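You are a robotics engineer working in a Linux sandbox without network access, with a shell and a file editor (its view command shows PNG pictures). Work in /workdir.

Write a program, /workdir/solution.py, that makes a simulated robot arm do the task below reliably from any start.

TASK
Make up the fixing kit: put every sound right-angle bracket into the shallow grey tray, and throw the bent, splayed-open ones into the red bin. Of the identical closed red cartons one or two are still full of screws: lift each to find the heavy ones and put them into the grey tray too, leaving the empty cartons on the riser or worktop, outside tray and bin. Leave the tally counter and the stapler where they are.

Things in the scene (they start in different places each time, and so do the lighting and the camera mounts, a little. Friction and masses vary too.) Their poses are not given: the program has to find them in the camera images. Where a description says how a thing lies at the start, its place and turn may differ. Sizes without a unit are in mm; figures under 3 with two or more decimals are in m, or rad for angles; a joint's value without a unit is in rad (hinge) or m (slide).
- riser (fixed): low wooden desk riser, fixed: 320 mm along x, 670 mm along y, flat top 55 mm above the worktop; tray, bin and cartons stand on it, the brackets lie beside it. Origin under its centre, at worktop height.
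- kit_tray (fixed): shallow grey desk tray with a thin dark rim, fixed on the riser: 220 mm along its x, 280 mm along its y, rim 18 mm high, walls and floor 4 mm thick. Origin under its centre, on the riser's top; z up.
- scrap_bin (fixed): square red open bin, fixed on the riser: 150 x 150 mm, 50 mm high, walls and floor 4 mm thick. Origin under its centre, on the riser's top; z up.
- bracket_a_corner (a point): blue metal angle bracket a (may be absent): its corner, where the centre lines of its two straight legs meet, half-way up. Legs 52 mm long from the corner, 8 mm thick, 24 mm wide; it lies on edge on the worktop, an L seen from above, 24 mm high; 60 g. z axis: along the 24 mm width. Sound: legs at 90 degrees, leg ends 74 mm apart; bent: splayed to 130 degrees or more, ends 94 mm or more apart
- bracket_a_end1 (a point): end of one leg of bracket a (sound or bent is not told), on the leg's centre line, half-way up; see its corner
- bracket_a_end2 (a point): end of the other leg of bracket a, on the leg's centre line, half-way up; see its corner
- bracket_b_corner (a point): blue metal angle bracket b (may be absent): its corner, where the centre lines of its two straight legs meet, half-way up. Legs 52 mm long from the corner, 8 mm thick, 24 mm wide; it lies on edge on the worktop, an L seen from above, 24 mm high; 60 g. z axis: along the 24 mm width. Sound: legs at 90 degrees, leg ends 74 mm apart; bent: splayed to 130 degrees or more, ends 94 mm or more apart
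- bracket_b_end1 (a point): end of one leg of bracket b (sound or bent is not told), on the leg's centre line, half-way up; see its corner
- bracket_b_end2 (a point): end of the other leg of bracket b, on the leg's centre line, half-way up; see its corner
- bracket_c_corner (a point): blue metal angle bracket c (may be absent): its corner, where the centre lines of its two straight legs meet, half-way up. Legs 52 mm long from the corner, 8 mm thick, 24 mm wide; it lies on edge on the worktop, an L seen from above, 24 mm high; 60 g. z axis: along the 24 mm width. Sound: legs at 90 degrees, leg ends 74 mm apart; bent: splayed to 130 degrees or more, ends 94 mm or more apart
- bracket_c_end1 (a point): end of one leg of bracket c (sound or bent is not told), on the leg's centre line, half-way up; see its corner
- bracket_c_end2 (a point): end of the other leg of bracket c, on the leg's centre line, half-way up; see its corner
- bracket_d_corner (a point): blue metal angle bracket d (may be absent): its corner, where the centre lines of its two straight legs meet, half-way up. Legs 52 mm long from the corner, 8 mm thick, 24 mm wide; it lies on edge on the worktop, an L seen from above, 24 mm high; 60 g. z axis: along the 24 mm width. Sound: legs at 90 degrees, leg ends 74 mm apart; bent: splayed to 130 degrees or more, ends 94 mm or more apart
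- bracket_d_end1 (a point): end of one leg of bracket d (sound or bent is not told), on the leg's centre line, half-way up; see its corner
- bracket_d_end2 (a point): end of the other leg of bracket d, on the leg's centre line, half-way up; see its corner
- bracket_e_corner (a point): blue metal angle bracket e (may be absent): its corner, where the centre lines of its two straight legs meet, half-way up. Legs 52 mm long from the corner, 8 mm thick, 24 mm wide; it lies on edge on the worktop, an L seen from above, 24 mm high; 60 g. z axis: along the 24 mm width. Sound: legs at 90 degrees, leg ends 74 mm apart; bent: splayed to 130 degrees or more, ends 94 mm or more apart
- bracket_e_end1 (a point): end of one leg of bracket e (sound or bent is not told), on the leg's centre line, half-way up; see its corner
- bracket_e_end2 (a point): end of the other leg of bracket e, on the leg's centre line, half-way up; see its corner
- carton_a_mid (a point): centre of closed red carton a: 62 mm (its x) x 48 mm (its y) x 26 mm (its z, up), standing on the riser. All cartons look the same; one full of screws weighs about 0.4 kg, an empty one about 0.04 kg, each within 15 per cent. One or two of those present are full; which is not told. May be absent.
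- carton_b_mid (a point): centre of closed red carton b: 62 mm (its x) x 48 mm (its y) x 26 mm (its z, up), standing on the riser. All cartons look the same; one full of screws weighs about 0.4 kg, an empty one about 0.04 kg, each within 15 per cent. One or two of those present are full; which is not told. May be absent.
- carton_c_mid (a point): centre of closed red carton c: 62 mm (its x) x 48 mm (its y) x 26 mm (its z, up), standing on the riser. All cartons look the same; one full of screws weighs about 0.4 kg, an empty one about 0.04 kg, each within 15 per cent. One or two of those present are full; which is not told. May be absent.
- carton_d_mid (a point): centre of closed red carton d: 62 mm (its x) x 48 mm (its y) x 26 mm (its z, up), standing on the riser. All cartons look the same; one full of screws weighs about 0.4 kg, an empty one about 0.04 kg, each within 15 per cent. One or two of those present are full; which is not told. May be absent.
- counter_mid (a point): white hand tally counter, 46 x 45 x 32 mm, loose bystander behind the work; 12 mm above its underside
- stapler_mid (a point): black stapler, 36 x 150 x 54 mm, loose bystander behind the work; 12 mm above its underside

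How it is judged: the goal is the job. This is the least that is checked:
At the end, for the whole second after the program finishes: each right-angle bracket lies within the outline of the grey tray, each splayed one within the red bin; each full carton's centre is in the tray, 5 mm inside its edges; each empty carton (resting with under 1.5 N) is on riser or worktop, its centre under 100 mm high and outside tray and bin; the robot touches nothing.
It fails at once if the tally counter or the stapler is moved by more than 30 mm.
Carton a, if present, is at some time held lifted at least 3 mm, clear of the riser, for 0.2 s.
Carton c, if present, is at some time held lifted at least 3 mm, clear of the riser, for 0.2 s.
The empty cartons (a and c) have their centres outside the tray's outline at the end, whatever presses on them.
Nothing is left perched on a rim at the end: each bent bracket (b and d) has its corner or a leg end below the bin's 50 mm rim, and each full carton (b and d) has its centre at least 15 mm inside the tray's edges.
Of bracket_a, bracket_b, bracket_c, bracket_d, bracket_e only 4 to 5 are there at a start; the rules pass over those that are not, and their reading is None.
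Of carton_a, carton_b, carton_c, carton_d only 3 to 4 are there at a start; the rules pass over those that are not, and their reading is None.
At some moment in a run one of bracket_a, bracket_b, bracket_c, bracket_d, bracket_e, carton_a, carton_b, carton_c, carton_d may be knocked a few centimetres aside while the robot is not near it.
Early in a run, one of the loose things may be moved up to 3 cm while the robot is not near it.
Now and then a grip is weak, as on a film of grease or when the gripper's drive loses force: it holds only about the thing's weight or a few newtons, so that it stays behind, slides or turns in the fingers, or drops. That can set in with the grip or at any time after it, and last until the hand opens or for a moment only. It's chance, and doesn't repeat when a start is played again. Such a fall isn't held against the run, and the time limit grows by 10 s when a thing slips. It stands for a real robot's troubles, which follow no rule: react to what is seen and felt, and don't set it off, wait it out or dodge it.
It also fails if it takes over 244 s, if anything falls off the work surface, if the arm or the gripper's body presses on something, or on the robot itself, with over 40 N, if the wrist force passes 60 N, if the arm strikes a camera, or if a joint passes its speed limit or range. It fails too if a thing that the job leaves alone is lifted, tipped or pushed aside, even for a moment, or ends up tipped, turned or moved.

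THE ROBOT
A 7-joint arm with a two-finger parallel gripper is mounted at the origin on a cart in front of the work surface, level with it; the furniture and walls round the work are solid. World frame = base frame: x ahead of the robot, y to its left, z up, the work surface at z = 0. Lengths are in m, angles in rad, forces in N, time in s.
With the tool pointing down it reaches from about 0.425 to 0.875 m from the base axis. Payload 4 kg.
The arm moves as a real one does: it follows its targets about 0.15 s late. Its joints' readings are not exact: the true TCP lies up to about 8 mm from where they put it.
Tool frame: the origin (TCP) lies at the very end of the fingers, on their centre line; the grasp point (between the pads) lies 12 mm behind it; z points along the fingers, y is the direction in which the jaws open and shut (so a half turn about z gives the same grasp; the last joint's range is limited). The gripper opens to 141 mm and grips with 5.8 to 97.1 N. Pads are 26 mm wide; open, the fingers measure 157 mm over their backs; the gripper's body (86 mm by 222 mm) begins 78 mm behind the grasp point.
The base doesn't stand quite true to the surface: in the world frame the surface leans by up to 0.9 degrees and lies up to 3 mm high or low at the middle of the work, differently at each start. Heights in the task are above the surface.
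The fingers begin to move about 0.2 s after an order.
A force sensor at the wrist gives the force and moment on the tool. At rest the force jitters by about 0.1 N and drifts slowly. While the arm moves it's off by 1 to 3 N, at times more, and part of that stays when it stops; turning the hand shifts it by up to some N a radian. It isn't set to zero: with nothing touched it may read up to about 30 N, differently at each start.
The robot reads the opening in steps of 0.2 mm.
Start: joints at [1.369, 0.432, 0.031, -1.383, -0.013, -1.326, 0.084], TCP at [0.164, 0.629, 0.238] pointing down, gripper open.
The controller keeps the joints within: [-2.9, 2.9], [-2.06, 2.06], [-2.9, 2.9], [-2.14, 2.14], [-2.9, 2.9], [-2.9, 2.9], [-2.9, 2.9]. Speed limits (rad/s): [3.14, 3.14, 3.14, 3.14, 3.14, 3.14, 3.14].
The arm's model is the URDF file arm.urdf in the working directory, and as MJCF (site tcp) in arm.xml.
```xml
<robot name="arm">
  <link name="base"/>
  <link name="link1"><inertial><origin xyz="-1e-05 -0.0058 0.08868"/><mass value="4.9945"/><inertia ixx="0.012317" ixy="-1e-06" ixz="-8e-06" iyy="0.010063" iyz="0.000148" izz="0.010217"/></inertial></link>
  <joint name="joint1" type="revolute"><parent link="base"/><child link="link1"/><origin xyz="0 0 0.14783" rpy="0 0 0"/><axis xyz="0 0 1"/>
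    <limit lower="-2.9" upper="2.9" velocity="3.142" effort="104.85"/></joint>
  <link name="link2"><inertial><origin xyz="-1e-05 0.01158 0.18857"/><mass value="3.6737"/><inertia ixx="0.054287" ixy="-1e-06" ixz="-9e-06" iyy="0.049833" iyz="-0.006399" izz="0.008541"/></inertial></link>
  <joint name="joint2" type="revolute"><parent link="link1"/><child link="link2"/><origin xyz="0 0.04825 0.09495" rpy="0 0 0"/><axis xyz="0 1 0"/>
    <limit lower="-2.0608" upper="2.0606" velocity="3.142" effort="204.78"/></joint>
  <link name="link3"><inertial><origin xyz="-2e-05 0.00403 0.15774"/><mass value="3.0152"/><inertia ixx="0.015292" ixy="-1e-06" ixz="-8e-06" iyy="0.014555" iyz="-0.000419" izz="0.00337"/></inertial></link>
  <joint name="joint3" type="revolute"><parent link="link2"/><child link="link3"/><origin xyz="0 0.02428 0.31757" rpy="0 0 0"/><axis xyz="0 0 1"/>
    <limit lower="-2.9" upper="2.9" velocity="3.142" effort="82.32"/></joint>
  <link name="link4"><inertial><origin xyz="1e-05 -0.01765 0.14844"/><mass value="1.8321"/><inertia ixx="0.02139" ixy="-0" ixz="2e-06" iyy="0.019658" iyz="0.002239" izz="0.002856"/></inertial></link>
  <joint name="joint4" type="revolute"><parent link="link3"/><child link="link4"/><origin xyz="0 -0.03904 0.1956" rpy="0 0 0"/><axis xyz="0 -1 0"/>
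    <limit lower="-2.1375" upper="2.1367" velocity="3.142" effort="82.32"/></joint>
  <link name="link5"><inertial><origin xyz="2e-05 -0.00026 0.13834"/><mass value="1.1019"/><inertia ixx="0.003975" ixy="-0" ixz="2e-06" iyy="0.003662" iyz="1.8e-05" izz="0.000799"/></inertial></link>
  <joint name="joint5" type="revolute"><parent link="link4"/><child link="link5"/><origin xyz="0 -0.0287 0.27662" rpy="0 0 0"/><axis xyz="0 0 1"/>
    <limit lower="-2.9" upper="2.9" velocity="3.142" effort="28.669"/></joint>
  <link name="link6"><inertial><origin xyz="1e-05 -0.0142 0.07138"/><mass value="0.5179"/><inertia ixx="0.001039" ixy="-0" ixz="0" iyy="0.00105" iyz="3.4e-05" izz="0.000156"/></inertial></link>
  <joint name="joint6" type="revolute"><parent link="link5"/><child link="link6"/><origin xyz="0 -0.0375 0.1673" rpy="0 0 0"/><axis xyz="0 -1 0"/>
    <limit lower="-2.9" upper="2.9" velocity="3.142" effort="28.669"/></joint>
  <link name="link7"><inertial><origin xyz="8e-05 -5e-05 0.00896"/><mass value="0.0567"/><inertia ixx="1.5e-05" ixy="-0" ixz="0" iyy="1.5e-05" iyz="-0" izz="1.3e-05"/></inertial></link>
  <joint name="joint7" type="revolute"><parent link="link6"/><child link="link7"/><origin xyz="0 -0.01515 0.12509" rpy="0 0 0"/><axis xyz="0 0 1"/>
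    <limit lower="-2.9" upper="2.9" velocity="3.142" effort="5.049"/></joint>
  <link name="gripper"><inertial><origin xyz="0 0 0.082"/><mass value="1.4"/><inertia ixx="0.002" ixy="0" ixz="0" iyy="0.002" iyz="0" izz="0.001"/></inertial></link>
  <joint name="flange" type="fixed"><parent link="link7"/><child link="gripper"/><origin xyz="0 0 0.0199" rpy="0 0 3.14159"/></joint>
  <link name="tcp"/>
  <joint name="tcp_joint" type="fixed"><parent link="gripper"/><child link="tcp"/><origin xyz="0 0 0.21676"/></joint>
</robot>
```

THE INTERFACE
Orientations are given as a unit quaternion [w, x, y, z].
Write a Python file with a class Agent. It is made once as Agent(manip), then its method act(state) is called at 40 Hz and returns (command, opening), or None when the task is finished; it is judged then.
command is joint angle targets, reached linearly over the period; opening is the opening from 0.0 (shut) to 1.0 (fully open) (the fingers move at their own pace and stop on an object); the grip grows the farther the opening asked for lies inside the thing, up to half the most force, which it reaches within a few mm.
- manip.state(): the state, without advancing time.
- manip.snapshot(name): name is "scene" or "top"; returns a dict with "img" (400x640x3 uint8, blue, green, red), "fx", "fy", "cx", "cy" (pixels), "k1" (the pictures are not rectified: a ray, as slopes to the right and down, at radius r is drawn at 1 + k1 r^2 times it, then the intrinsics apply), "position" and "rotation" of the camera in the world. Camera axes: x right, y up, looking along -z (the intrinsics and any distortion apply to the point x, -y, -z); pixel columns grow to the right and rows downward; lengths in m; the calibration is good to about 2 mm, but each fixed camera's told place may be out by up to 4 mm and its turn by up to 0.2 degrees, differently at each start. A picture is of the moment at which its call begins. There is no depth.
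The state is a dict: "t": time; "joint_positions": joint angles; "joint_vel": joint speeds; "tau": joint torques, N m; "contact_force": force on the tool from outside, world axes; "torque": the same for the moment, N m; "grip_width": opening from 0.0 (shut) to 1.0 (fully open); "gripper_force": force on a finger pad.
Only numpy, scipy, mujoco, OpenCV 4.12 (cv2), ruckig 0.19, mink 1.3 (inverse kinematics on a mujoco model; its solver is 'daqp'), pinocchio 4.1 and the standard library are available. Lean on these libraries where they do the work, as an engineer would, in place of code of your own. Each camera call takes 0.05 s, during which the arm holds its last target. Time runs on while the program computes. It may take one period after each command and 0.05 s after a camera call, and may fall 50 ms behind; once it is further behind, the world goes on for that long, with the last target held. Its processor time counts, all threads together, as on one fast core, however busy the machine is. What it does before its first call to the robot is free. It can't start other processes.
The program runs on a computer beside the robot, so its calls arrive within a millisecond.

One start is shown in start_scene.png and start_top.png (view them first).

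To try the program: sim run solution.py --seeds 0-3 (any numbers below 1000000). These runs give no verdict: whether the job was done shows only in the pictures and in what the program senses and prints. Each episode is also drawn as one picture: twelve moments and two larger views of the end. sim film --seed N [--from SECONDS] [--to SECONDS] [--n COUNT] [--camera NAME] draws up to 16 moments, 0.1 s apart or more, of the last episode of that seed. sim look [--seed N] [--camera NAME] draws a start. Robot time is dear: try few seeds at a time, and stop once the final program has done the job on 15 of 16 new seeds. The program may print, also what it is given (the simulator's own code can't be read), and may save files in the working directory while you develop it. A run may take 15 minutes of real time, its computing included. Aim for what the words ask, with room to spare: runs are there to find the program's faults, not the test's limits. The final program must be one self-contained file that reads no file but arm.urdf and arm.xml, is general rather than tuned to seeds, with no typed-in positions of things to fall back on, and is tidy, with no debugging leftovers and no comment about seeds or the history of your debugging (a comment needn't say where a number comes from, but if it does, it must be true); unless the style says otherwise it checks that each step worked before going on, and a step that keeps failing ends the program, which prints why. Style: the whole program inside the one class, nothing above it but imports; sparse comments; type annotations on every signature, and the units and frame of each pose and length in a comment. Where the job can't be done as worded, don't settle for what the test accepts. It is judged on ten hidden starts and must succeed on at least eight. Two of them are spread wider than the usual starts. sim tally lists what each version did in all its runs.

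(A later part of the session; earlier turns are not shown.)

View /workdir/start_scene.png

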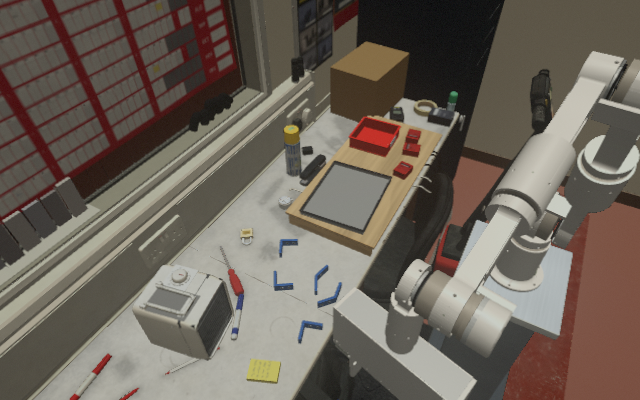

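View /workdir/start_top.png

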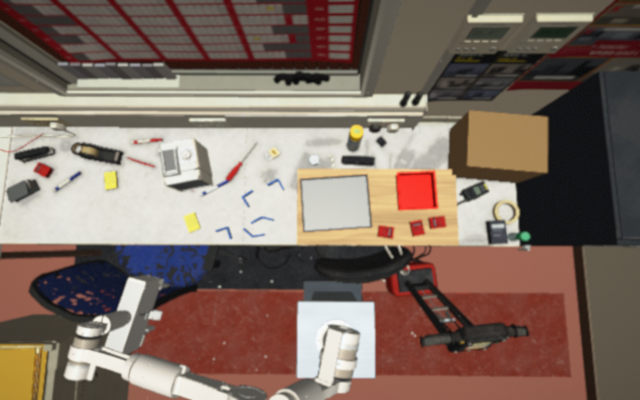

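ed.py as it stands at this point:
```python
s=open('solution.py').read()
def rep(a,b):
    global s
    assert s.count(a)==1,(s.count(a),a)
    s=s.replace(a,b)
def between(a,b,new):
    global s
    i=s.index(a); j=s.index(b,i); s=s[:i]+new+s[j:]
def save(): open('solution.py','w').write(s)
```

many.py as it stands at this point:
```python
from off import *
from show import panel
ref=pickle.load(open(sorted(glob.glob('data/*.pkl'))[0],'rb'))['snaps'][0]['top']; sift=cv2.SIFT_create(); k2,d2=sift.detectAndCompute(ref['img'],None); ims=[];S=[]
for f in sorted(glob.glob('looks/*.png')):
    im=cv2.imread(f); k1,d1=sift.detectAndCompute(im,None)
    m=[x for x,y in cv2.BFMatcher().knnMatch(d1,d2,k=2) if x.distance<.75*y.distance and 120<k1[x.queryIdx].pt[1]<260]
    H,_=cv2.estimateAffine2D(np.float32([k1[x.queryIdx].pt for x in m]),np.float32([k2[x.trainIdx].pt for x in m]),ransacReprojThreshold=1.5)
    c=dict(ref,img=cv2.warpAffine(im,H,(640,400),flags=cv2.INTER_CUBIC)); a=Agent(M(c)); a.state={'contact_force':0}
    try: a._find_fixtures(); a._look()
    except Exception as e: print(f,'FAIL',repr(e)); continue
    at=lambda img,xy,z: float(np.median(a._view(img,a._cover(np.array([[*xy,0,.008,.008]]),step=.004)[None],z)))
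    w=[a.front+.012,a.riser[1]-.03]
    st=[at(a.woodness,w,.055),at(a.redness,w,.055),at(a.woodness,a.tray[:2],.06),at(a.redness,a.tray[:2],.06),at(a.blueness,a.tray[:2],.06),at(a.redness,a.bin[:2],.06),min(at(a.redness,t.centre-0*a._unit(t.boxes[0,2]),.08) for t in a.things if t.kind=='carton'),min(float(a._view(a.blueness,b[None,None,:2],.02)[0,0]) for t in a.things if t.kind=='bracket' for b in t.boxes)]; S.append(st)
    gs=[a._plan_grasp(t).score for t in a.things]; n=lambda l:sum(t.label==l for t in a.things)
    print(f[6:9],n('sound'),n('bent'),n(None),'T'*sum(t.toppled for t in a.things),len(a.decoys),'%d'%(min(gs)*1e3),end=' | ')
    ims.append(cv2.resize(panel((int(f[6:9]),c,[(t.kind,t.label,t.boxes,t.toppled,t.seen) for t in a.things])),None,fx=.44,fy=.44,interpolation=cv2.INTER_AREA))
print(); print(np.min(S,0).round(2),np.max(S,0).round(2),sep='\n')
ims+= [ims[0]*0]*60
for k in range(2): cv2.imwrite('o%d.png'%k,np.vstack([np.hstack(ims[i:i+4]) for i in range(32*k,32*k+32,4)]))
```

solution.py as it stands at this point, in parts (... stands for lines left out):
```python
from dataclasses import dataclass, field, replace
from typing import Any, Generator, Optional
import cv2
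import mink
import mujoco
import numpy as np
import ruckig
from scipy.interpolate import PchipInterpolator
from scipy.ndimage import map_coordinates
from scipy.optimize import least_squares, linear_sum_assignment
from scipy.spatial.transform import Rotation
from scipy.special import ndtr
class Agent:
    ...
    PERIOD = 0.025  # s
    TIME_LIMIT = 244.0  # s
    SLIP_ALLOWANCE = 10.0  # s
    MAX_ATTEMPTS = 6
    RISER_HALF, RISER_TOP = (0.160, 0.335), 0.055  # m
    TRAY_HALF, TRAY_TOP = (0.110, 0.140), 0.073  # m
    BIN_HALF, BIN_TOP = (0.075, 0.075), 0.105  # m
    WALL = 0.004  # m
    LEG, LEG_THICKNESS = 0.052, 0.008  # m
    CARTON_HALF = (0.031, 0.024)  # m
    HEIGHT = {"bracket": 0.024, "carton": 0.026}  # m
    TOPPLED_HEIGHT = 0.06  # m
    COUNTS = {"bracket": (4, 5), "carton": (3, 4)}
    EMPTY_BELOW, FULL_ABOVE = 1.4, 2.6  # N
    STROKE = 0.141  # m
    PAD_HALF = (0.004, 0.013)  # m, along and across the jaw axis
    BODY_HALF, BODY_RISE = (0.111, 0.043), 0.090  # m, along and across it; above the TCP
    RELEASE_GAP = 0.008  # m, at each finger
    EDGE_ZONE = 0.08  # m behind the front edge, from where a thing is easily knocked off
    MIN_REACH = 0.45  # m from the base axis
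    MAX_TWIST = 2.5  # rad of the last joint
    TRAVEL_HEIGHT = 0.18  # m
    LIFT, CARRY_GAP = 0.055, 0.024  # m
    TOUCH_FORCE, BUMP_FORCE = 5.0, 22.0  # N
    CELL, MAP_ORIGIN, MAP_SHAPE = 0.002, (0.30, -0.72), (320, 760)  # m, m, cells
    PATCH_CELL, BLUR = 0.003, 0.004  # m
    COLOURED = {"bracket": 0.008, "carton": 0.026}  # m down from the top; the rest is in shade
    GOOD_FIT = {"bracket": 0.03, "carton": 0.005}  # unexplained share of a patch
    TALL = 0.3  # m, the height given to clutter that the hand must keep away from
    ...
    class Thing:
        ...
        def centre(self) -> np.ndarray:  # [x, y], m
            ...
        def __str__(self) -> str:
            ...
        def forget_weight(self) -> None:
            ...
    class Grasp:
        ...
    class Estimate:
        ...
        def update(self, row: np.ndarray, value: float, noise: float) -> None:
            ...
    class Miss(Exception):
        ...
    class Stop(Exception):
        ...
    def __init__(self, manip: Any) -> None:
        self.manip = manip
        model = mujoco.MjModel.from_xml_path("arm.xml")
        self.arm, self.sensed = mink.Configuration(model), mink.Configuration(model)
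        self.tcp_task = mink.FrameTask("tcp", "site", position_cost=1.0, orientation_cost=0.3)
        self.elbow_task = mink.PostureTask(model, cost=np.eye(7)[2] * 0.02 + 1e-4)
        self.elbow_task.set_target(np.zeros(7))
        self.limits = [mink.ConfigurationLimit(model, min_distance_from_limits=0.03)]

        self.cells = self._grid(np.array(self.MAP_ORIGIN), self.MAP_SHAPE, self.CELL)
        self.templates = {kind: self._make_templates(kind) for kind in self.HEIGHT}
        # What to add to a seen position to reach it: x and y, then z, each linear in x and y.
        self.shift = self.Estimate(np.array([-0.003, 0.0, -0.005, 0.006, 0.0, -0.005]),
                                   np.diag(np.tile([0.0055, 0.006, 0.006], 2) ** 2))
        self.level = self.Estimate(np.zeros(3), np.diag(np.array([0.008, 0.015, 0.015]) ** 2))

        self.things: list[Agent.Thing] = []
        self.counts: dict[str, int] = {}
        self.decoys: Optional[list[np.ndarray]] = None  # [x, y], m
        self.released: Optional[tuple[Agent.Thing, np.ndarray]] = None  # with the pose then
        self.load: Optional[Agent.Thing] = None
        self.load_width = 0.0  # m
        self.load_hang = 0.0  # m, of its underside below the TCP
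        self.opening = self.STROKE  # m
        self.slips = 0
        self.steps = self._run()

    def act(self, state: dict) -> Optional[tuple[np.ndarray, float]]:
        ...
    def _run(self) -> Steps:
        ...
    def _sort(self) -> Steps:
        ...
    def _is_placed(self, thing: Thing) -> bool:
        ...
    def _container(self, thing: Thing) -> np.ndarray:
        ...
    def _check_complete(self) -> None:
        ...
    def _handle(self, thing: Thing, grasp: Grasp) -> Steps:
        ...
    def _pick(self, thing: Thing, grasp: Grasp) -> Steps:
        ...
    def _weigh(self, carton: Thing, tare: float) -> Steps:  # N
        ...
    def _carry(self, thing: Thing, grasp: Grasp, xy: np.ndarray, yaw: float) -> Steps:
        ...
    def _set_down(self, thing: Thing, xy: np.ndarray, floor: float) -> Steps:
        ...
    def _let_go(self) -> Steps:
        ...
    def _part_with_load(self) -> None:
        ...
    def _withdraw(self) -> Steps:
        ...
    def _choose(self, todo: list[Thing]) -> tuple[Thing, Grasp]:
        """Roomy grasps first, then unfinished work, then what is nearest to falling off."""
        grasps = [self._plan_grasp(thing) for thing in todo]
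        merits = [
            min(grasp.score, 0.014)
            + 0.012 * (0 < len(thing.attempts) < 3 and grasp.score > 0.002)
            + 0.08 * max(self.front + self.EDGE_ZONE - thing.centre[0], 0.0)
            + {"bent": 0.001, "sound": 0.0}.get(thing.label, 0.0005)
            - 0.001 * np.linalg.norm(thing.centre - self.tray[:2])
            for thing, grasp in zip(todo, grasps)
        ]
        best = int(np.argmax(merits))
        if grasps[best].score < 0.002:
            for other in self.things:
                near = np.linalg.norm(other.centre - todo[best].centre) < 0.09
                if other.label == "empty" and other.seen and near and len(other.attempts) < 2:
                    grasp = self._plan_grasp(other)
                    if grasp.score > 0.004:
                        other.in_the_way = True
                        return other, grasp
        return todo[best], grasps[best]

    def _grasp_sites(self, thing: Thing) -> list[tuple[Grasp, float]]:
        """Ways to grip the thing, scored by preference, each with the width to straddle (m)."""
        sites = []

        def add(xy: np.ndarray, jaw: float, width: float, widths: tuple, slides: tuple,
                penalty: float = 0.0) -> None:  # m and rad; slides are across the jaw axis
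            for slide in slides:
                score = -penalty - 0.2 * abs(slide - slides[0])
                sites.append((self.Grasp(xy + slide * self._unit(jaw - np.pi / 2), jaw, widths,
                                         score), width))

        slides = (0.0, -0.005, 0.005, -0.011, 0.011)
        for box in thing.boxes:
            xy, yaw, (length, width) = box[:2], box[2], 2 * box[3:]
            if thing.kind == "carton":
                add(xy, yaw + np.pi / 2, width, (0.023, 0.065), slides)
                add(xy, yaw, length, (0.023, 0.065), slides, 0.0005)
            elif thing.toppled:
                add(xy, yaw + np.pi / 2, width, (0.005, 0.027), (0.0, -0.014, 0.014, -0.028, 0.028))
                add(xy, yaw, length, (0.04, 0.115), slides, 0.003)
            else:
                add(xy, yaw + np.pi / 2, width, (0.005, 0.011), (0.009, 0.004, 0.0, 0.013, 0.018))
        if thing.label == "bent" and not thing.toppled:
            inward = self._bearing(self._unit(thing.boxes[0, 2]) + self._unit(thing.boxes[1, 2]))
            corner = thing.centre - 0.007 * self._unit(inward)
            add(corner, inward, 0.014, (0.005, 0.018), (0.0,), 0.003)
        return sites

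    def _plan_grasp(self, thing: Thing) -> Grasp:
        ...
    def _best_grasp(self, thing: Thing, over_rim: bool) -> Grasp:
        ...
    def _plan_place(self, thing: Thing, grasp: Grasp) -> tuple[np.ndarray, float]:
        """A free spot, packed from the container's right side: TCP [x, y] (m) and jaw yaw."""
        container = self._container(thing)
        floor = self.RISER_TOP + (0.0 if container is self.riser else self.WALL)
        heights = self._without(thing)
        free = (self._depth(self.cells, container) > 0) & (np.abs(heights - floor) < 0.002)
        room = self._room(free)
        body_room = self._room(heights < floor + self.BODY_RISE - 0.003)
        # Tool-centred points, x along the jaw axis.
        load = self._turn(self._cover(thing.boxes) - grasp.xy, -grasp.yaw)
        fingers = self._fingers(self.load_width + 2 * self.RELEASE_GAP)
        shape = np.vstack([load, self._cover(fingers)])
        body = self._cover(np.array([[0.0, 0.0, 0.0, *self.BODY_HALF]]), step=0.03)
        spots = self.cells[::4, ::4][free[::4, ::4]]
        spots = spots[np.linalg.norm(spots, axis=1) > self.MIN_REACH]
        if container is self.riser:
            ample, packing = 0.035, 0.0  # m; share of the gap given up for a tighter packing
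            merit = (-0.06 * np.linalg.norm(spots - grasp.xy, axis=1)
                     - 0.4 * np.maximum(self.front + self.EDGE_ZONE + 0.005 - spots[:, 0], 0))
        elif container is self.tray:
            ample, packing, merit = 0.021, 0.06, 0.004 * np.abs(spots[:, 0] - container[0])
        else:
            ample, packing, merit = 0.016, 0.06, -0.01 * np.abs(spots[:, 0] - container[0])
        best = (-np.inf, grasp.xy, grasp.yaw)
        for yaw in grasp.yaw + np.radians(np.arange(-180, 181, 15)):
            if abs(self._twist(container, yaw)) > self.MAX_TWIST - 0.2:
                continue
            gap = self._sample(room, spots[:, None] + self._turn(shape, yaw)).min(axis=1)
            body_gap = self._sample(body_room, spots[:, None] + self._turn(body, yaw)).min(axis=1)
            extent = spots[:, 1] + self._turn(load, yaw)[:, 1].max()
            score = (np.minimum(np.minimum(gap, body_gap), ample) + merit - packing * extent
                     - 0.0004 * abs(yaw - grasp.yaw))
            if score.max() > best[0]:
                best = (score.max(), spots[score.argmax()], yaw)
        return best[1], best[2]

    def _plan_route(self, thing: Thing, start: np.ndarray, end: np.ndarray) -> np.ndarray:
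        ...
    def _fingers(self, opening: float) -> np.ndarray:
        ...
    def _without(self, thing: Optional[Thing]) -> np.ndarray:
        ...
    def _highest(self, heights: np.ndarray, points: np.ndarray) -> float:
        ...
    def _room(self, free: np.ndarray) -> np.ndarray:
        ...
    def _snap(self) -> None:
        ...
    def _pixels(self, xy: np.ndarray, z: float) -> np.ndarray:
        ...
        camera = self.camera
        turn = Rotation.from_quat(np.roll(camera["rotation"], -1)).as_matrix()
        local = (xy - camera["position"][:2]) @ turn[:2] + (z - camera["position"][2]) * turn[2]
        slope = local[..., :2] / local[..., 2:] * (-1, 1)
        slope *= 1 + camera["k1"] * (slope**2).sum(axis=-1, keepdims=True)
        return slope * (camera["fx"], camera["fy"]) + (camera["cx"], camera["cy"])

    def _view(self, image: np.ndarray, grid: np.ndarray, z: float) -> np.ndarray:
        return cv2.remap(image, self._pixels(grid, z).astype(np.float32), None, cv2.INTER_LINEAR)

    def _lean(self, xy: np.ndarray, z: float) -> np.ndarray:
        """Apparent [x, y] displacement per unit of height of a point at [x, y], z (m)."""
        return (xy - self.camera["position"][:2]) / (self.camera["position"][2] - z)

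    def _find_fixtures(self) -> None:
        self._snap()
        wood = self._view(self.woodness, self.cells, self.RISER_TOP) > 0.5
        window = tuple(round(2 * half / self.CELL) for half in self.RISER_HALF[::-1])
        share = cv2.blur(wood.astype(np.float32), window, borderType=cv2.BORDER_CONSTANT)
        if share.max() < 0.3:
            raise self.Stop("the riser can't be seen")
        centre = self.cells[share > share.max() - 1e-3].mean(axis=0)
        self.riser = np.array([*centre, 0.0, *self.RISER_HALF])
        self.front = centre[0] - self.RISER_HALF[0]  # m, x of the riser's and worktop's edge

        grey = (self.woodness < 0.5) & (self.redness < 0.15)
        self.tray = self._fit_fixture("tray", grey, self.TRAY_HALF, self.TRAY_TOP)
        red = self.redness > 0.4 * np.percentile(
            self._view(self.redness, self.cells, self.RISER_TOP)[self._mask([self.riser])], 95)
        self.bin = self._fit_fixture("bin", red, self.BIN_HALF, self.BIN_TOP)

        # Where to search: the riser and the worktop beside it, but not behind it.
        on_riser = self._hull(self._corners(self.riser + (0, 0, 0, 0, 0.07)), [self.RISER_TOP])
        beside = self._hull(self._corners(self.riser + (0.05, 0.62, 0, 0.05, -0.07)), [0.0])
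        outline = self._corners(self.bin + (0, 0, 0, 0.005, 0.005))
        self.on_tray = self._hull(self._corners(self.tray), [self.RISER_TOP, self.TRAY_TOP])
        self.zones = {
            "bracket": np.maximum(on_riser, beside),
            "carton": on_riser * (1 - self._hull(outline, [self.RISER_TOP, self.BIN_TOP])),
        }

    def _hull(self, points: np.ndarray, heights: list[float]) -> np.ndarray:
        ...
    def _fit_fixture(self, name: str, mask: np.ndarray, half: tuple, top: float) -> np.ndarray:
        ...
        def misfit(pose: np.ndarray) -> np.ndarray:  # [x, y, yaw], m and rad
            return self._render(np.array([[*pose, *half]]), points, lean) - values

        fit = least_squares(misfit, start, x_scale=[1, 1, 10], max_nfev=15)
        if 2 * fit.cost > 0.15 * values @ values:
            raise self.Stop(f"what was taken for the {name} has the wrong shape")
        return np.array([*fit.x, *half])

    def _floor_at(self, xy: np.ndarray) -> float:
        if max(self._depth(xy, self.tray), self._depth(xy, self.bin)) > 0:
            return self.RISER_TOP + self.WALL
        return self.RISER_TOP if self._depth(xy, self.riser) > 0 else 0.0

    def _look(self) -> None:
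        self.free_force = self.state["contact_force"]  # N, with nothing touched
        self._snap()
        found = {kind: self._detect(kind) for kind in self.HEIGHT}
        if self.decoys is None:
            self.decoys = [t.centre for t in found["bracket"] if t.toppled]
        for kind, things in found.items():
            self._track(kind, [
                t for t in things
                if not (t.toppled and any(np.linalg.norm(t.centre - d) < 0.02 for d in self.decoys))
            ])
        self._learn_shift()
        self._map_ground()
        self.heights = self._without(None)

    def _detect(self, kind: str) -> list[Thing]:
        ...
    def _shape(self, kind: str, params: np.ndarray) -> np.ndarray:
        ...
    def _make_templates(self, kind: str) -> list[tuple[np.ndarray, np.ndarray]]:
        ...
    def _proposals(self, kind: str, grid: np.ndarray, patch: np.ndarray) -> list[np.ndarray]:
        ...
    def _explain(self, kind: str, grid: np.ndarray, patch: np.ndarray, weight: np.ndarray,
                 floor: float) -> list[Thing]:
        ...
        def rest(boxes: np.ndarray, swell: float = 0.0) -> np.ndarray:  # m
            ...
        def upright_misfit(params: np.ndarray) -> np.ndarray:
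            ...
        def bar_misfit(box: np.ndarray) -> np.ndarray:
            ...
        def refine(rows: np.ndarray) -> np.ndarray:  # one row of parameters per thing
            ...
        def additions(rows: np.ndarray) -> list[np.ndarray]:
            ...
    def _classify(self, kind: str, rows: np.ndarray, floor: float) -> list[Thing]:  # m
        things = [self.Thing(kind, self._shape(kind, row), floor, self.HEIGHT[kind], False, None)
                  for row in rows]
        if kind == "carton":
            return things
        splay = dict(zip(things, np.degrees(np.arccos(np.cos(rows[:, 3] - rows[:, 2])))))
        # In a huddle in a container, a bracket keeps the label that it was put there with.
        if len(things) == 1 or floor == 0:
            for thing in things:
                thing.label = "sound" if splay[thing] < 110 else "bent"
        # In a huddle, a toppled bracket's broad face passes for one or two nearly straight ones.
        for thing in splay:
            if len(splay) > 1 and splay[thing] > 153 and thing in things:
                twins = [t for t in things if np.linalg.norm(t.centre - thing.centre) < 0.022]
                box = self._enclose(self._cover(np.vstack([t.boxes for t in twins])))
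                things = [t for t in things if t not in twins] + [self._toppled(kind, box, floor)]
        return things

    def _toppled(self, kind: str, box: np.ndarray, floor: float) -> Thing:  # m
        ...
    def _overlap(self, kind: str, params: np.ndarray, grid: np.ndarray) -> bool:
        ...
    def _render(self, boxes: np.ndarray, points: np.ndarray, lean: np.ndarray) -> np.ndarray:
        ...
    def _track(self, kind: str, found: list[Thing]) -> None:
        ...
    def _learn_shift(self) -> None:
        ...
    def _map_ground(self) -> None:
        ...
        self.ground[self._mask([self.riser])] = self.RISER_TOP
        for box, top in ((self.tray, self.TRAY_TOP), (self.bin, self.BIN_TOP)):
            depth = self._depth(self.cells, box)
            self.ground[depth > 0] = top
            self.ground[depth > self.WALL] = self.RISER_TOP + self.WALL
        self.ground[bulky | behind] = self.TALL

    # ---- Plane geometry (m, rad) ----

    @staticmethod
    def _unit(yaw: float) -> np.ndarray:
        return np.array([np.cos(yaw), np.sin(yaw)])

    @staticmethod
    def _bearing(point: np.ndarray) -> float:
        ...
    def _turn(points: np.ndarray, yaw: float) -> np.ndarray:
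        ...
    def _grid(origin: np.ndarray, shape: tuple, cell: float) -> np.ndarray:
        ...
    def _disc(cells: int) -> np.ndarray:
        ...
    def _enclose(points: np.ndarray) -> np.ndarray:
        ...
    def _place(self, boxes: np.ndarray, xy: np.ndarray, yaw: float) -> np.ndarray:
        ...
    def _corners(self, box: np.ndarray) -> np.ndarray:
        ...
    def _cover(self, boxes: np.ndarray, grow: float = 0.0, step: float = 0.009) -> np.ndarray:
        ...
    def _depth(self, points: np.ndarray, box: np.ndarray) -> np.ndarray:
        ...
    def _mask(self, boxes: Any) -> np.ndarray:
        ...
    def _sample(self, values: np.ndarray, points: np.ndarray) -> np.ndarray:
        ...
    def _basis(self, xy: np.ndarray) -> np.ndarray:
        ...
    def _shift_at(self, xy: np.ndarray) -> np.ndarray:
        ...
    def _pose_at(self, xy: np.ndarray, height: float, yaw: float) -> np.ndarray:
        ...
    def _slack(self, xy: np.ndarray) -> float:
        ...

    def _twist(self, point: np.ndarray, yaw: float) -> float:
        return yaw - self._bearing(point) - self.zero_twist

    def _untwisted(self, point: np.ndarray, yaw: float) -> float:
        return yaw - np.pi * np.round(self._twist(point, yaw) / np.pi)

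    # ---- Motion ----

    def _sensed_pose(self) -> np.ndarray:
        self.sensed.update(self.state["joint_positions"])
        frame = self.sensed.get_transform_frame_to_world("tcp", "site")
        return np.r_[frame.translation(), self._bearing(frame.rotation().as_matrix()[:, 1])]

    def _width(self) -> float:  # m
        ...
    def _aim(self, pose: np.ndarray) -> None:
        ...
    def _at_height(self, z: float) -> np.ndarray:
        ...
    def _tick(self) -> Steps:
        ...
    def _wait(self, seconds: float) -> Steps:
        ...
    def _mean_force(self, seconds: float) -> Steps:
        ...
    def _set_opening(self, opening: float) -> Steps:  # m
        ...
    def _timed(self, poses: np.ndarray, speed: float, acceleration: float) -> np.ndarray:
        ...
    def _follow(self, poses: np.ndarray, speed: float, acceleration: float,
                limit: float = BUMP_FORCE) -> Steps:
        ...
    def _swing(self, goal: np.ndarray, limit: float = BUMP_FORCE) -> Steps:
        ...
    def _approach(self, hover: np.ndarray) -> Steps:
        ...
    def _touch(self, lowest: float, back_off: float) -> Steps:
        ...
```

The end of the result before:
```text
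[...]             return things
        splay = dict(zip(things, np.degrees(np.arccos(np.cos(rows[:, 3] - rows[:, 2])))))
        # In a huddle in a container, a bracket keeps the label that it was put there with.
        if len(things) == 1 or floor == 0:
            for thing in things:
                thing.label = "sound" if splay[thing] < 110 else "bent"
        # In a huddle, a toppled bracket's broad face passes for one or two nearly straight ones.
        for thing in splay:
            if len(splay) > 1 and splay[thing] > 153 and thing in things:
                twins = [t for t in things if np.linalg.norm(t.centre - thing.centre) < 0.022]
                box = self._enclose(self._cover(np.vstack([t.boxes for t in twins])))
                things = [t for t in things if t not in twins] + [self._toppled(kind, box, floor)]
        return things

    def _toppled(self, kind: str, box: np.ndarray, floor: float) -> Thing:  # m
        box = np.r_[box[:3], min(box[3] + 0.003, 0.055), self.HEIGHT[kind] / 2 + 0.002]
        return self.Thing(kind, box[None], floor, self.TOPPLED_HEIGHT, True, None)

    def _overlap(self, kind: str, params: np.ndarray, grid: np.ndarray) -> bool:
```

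```bash
cd /workdir; python3 - <<'E'
import ed
from ed import *
between("        if self.decoys is None:","        self._learn_shift()",'''        if not self.counts:
            # At the start all brackets are upright, so any other blue thing is a bystander.
            for thing in found["bracket"]:
                if thing.toppled:
                    self.zones["bracket"] *= 1 - self._hull(self._corners(thing.boxes[0]), [0.0])
        for kind, things in found.items():
            self._track(kind, things)
''')
rep('''        self.decoys: Optional[list[np.ndarray]] = None  # [x, y], m
''','')
rep('''        # In a huddle, a toppled bracket's broad face passes for one or two nearly straight ones.
        for thing in splay:
            if len(splay) > 1 and splay[thing] > 153 and thing in things:''','''        # A straight bar, such as a toppled bracket, can pass for one or two nearly flat brackets.
        for thing in splay:
            if splay[thing] > (153 if len(splay) > 1 else 165) and thing in things:''')
rep('''        # Where to search: the riser and the worktop beside it, but not behind it.
''','''        # Where to search: the riser and the worktop beside it, but not behind it (offsets in m).
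''')
rep('''        """Roomy grasps first, then unfinished work, then what is nearest to falling off."""''','''        """Favours roomy grasps, unfinished work and things near the front edge; merits in m."""''')
rep('''        slides = (0.0, -0.005, 0.005, -0.011, 0.011)
''','''        slides = (0.0, -0.005, 0.005, -0.011, 0.011)  # m
''')
rep('''        """A free spot, packed from the container's right side: TCP [x, y] (m) and jaw yaw."""''','''        """A free spot in the thing's container: the TCP's seen [x, y] (m) and jaw yaw (rad)."""''')
rep("    def _floor_at(self, xy: np.ndarray) -> float:\n","    def _floor_at(self, xy: np.ndarray) -> float:  # m\n")
rep("    def _view(self, image: np.ndarray, grid: np.ndarray, z: float) -> np.ndarray:\n",'''    def _view(self, image: np.ndarray, grid: np.ndarray, z: float) -> np.ndarray:
        """The picture resampled on a grid of points [x, y] at height z (m)."""
''')
rep("    # ---- Motion ----","    # ---- Motion (poses as defined above: m and rad, world frame) ----")
rep("    # ---- Plane geometry (m, rad) ----","    # ---- Geometry (m and rad, world frame) ----")
save()
E
sed -i 's/,len(a.decoys)//' many.py; export OMP_NUM_THREADS=1; python3 many.py | head -1| tr '|' '\n' | awk '{print $2+$3,$4}' | sort | uniq -c; awk 'length>100' solution.py; sim run solution.py --seeds 1000-1003
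```

```text
      1 0 
     16 4 3
     13 4 4
     10 5 3
     21 5 4
seed 1000: ran (122.82 s, 3.95 s of it while the program computed)
  peaks (forces smoothed over 0.04 s; joint_speed as a share of its limit): {'wrist_N': 14.85, 'joint_speed': 0.49}
  printed:
    Stopped: a bracket can't be seen; the 3 in view are in place
seed 1001: ran (176.2 s, 6.35 s of it while the program computed)
  peaks (forces smoothed over 0.04 s; joint_speed as a share of its limit): {'wrist_N': 15.89, 'joint_speed': 0.51}
  printed:
    120 s, unsorted carton: it slipped from the fingers
    Done: bent bracket, sound bracket, sound bracket, bent bracket, sound bracket, full carton (4.0 N), empty carton (0.4 N), full carton (4.2 N), empty carton (0.4 N)
seed 1002: ran (144.89 s, 5.02 s of it while the program computed)
  peaks (forces smoothed over 0.04 s; joint_speed as a share of its limit): {'wrist_N': 15.51, 'joint_speed': 0.55}
  printed:
    Done: bent bracket, bent bracket, sound bracket, sound bracket, empty carton (0.5 N), full carton (4.6 N), empty carton (0.6 N), full carton (4.4 N)
seed 1003: ran (146.69 s, 4.49 s of it while the program computed)
  peaks (forces smoothed over 0.04 s; joint_speed as a share of its limit): {'wrist_N': 14.14, 'joint_speed': 0.52}
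  printed:
    Done: bent bracket, bent bracket, sound bracket, sound bracket, empty carton (0.6 N), empty carton (0.6 N), full carton (4.1 N), full carton (4.0 N)
seed 1000 drawn, picture: /workdir/pics/film_24_1000.png
seed 1001 drawn, picture: /workdir/pics/film_24_1001.png
seed 1002 drawn, picture: /workdir/pics/film_24_1002.png
seed 1003 drawn, picture: /workdir/pics/film_24_1003.png
4 run
```

View /workdir/pics/film_24_1000.png

```bash
cd /workdir; sim tally | tail -3; sim film --seed 1000 --from 0 --to 60 --n 16 --camera scene; cat > ends.py <<'E'
import cv2,numpy as np,sys,glob
ims=[]
for s in sys.argv[1:]:
    f=sorted(glob.glob('pics/film_*_%s.png'%s),key=lambda f:int(f.split('_')[1]))[-1]; im=cv2.imread(f)
    a=cv2.resize(im[795:985,140:500],None,fx=1.6,fy=1.6,interpolation=cv2.INTER_CUBIC); b=cv2.resize(im[770:1074,740:1080],None,fx=1,fy=1)
    o=np.hstack([a,b]); cv2.putText(o,s,(5,20),0,.7,(0,255,255),2); ims.append(o)
if len(ims)%2: ims.append(ims[0]*0)
cv2.imwrite('m.png',np.vstack([np.hstack(ims[i:i+2]) for i in range(0,len(ims),2)]))
E
python3 ends.py 1000 1001 1002 1003
```

View /workdir/m.png

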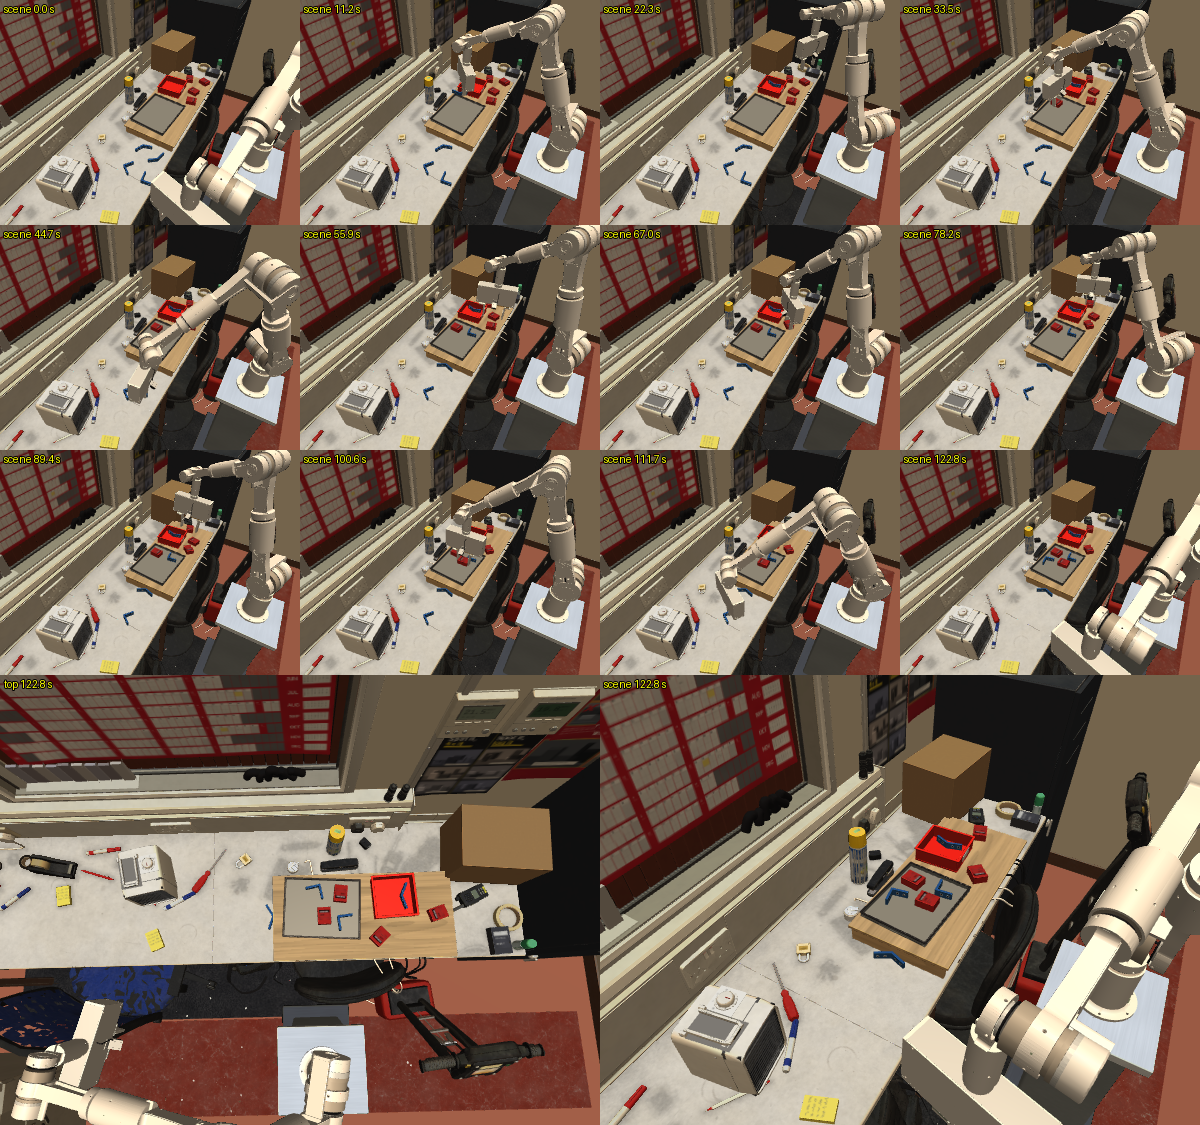

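```text
version 6, dev.py: 4 runs, on seeds 6-9; peak wrist force 27 N, highest fall 209 mm, largest shift of a thing to be left alone 0 mm
version 7, dev.py: 3 runs, on seeds 100,111,132; peak wrist force 16 N, highest fall 1 mm, largest shift of a thing to be left alone 0 mm
version 8, solution.py as it stands: 4 runs, on seeds 1000-1003; peak wrist force 16 N, highest fall 1 mm, largest shift of a thing to be left alone 0 mm
picture: /workdir/pics/part_1_1000.png
```

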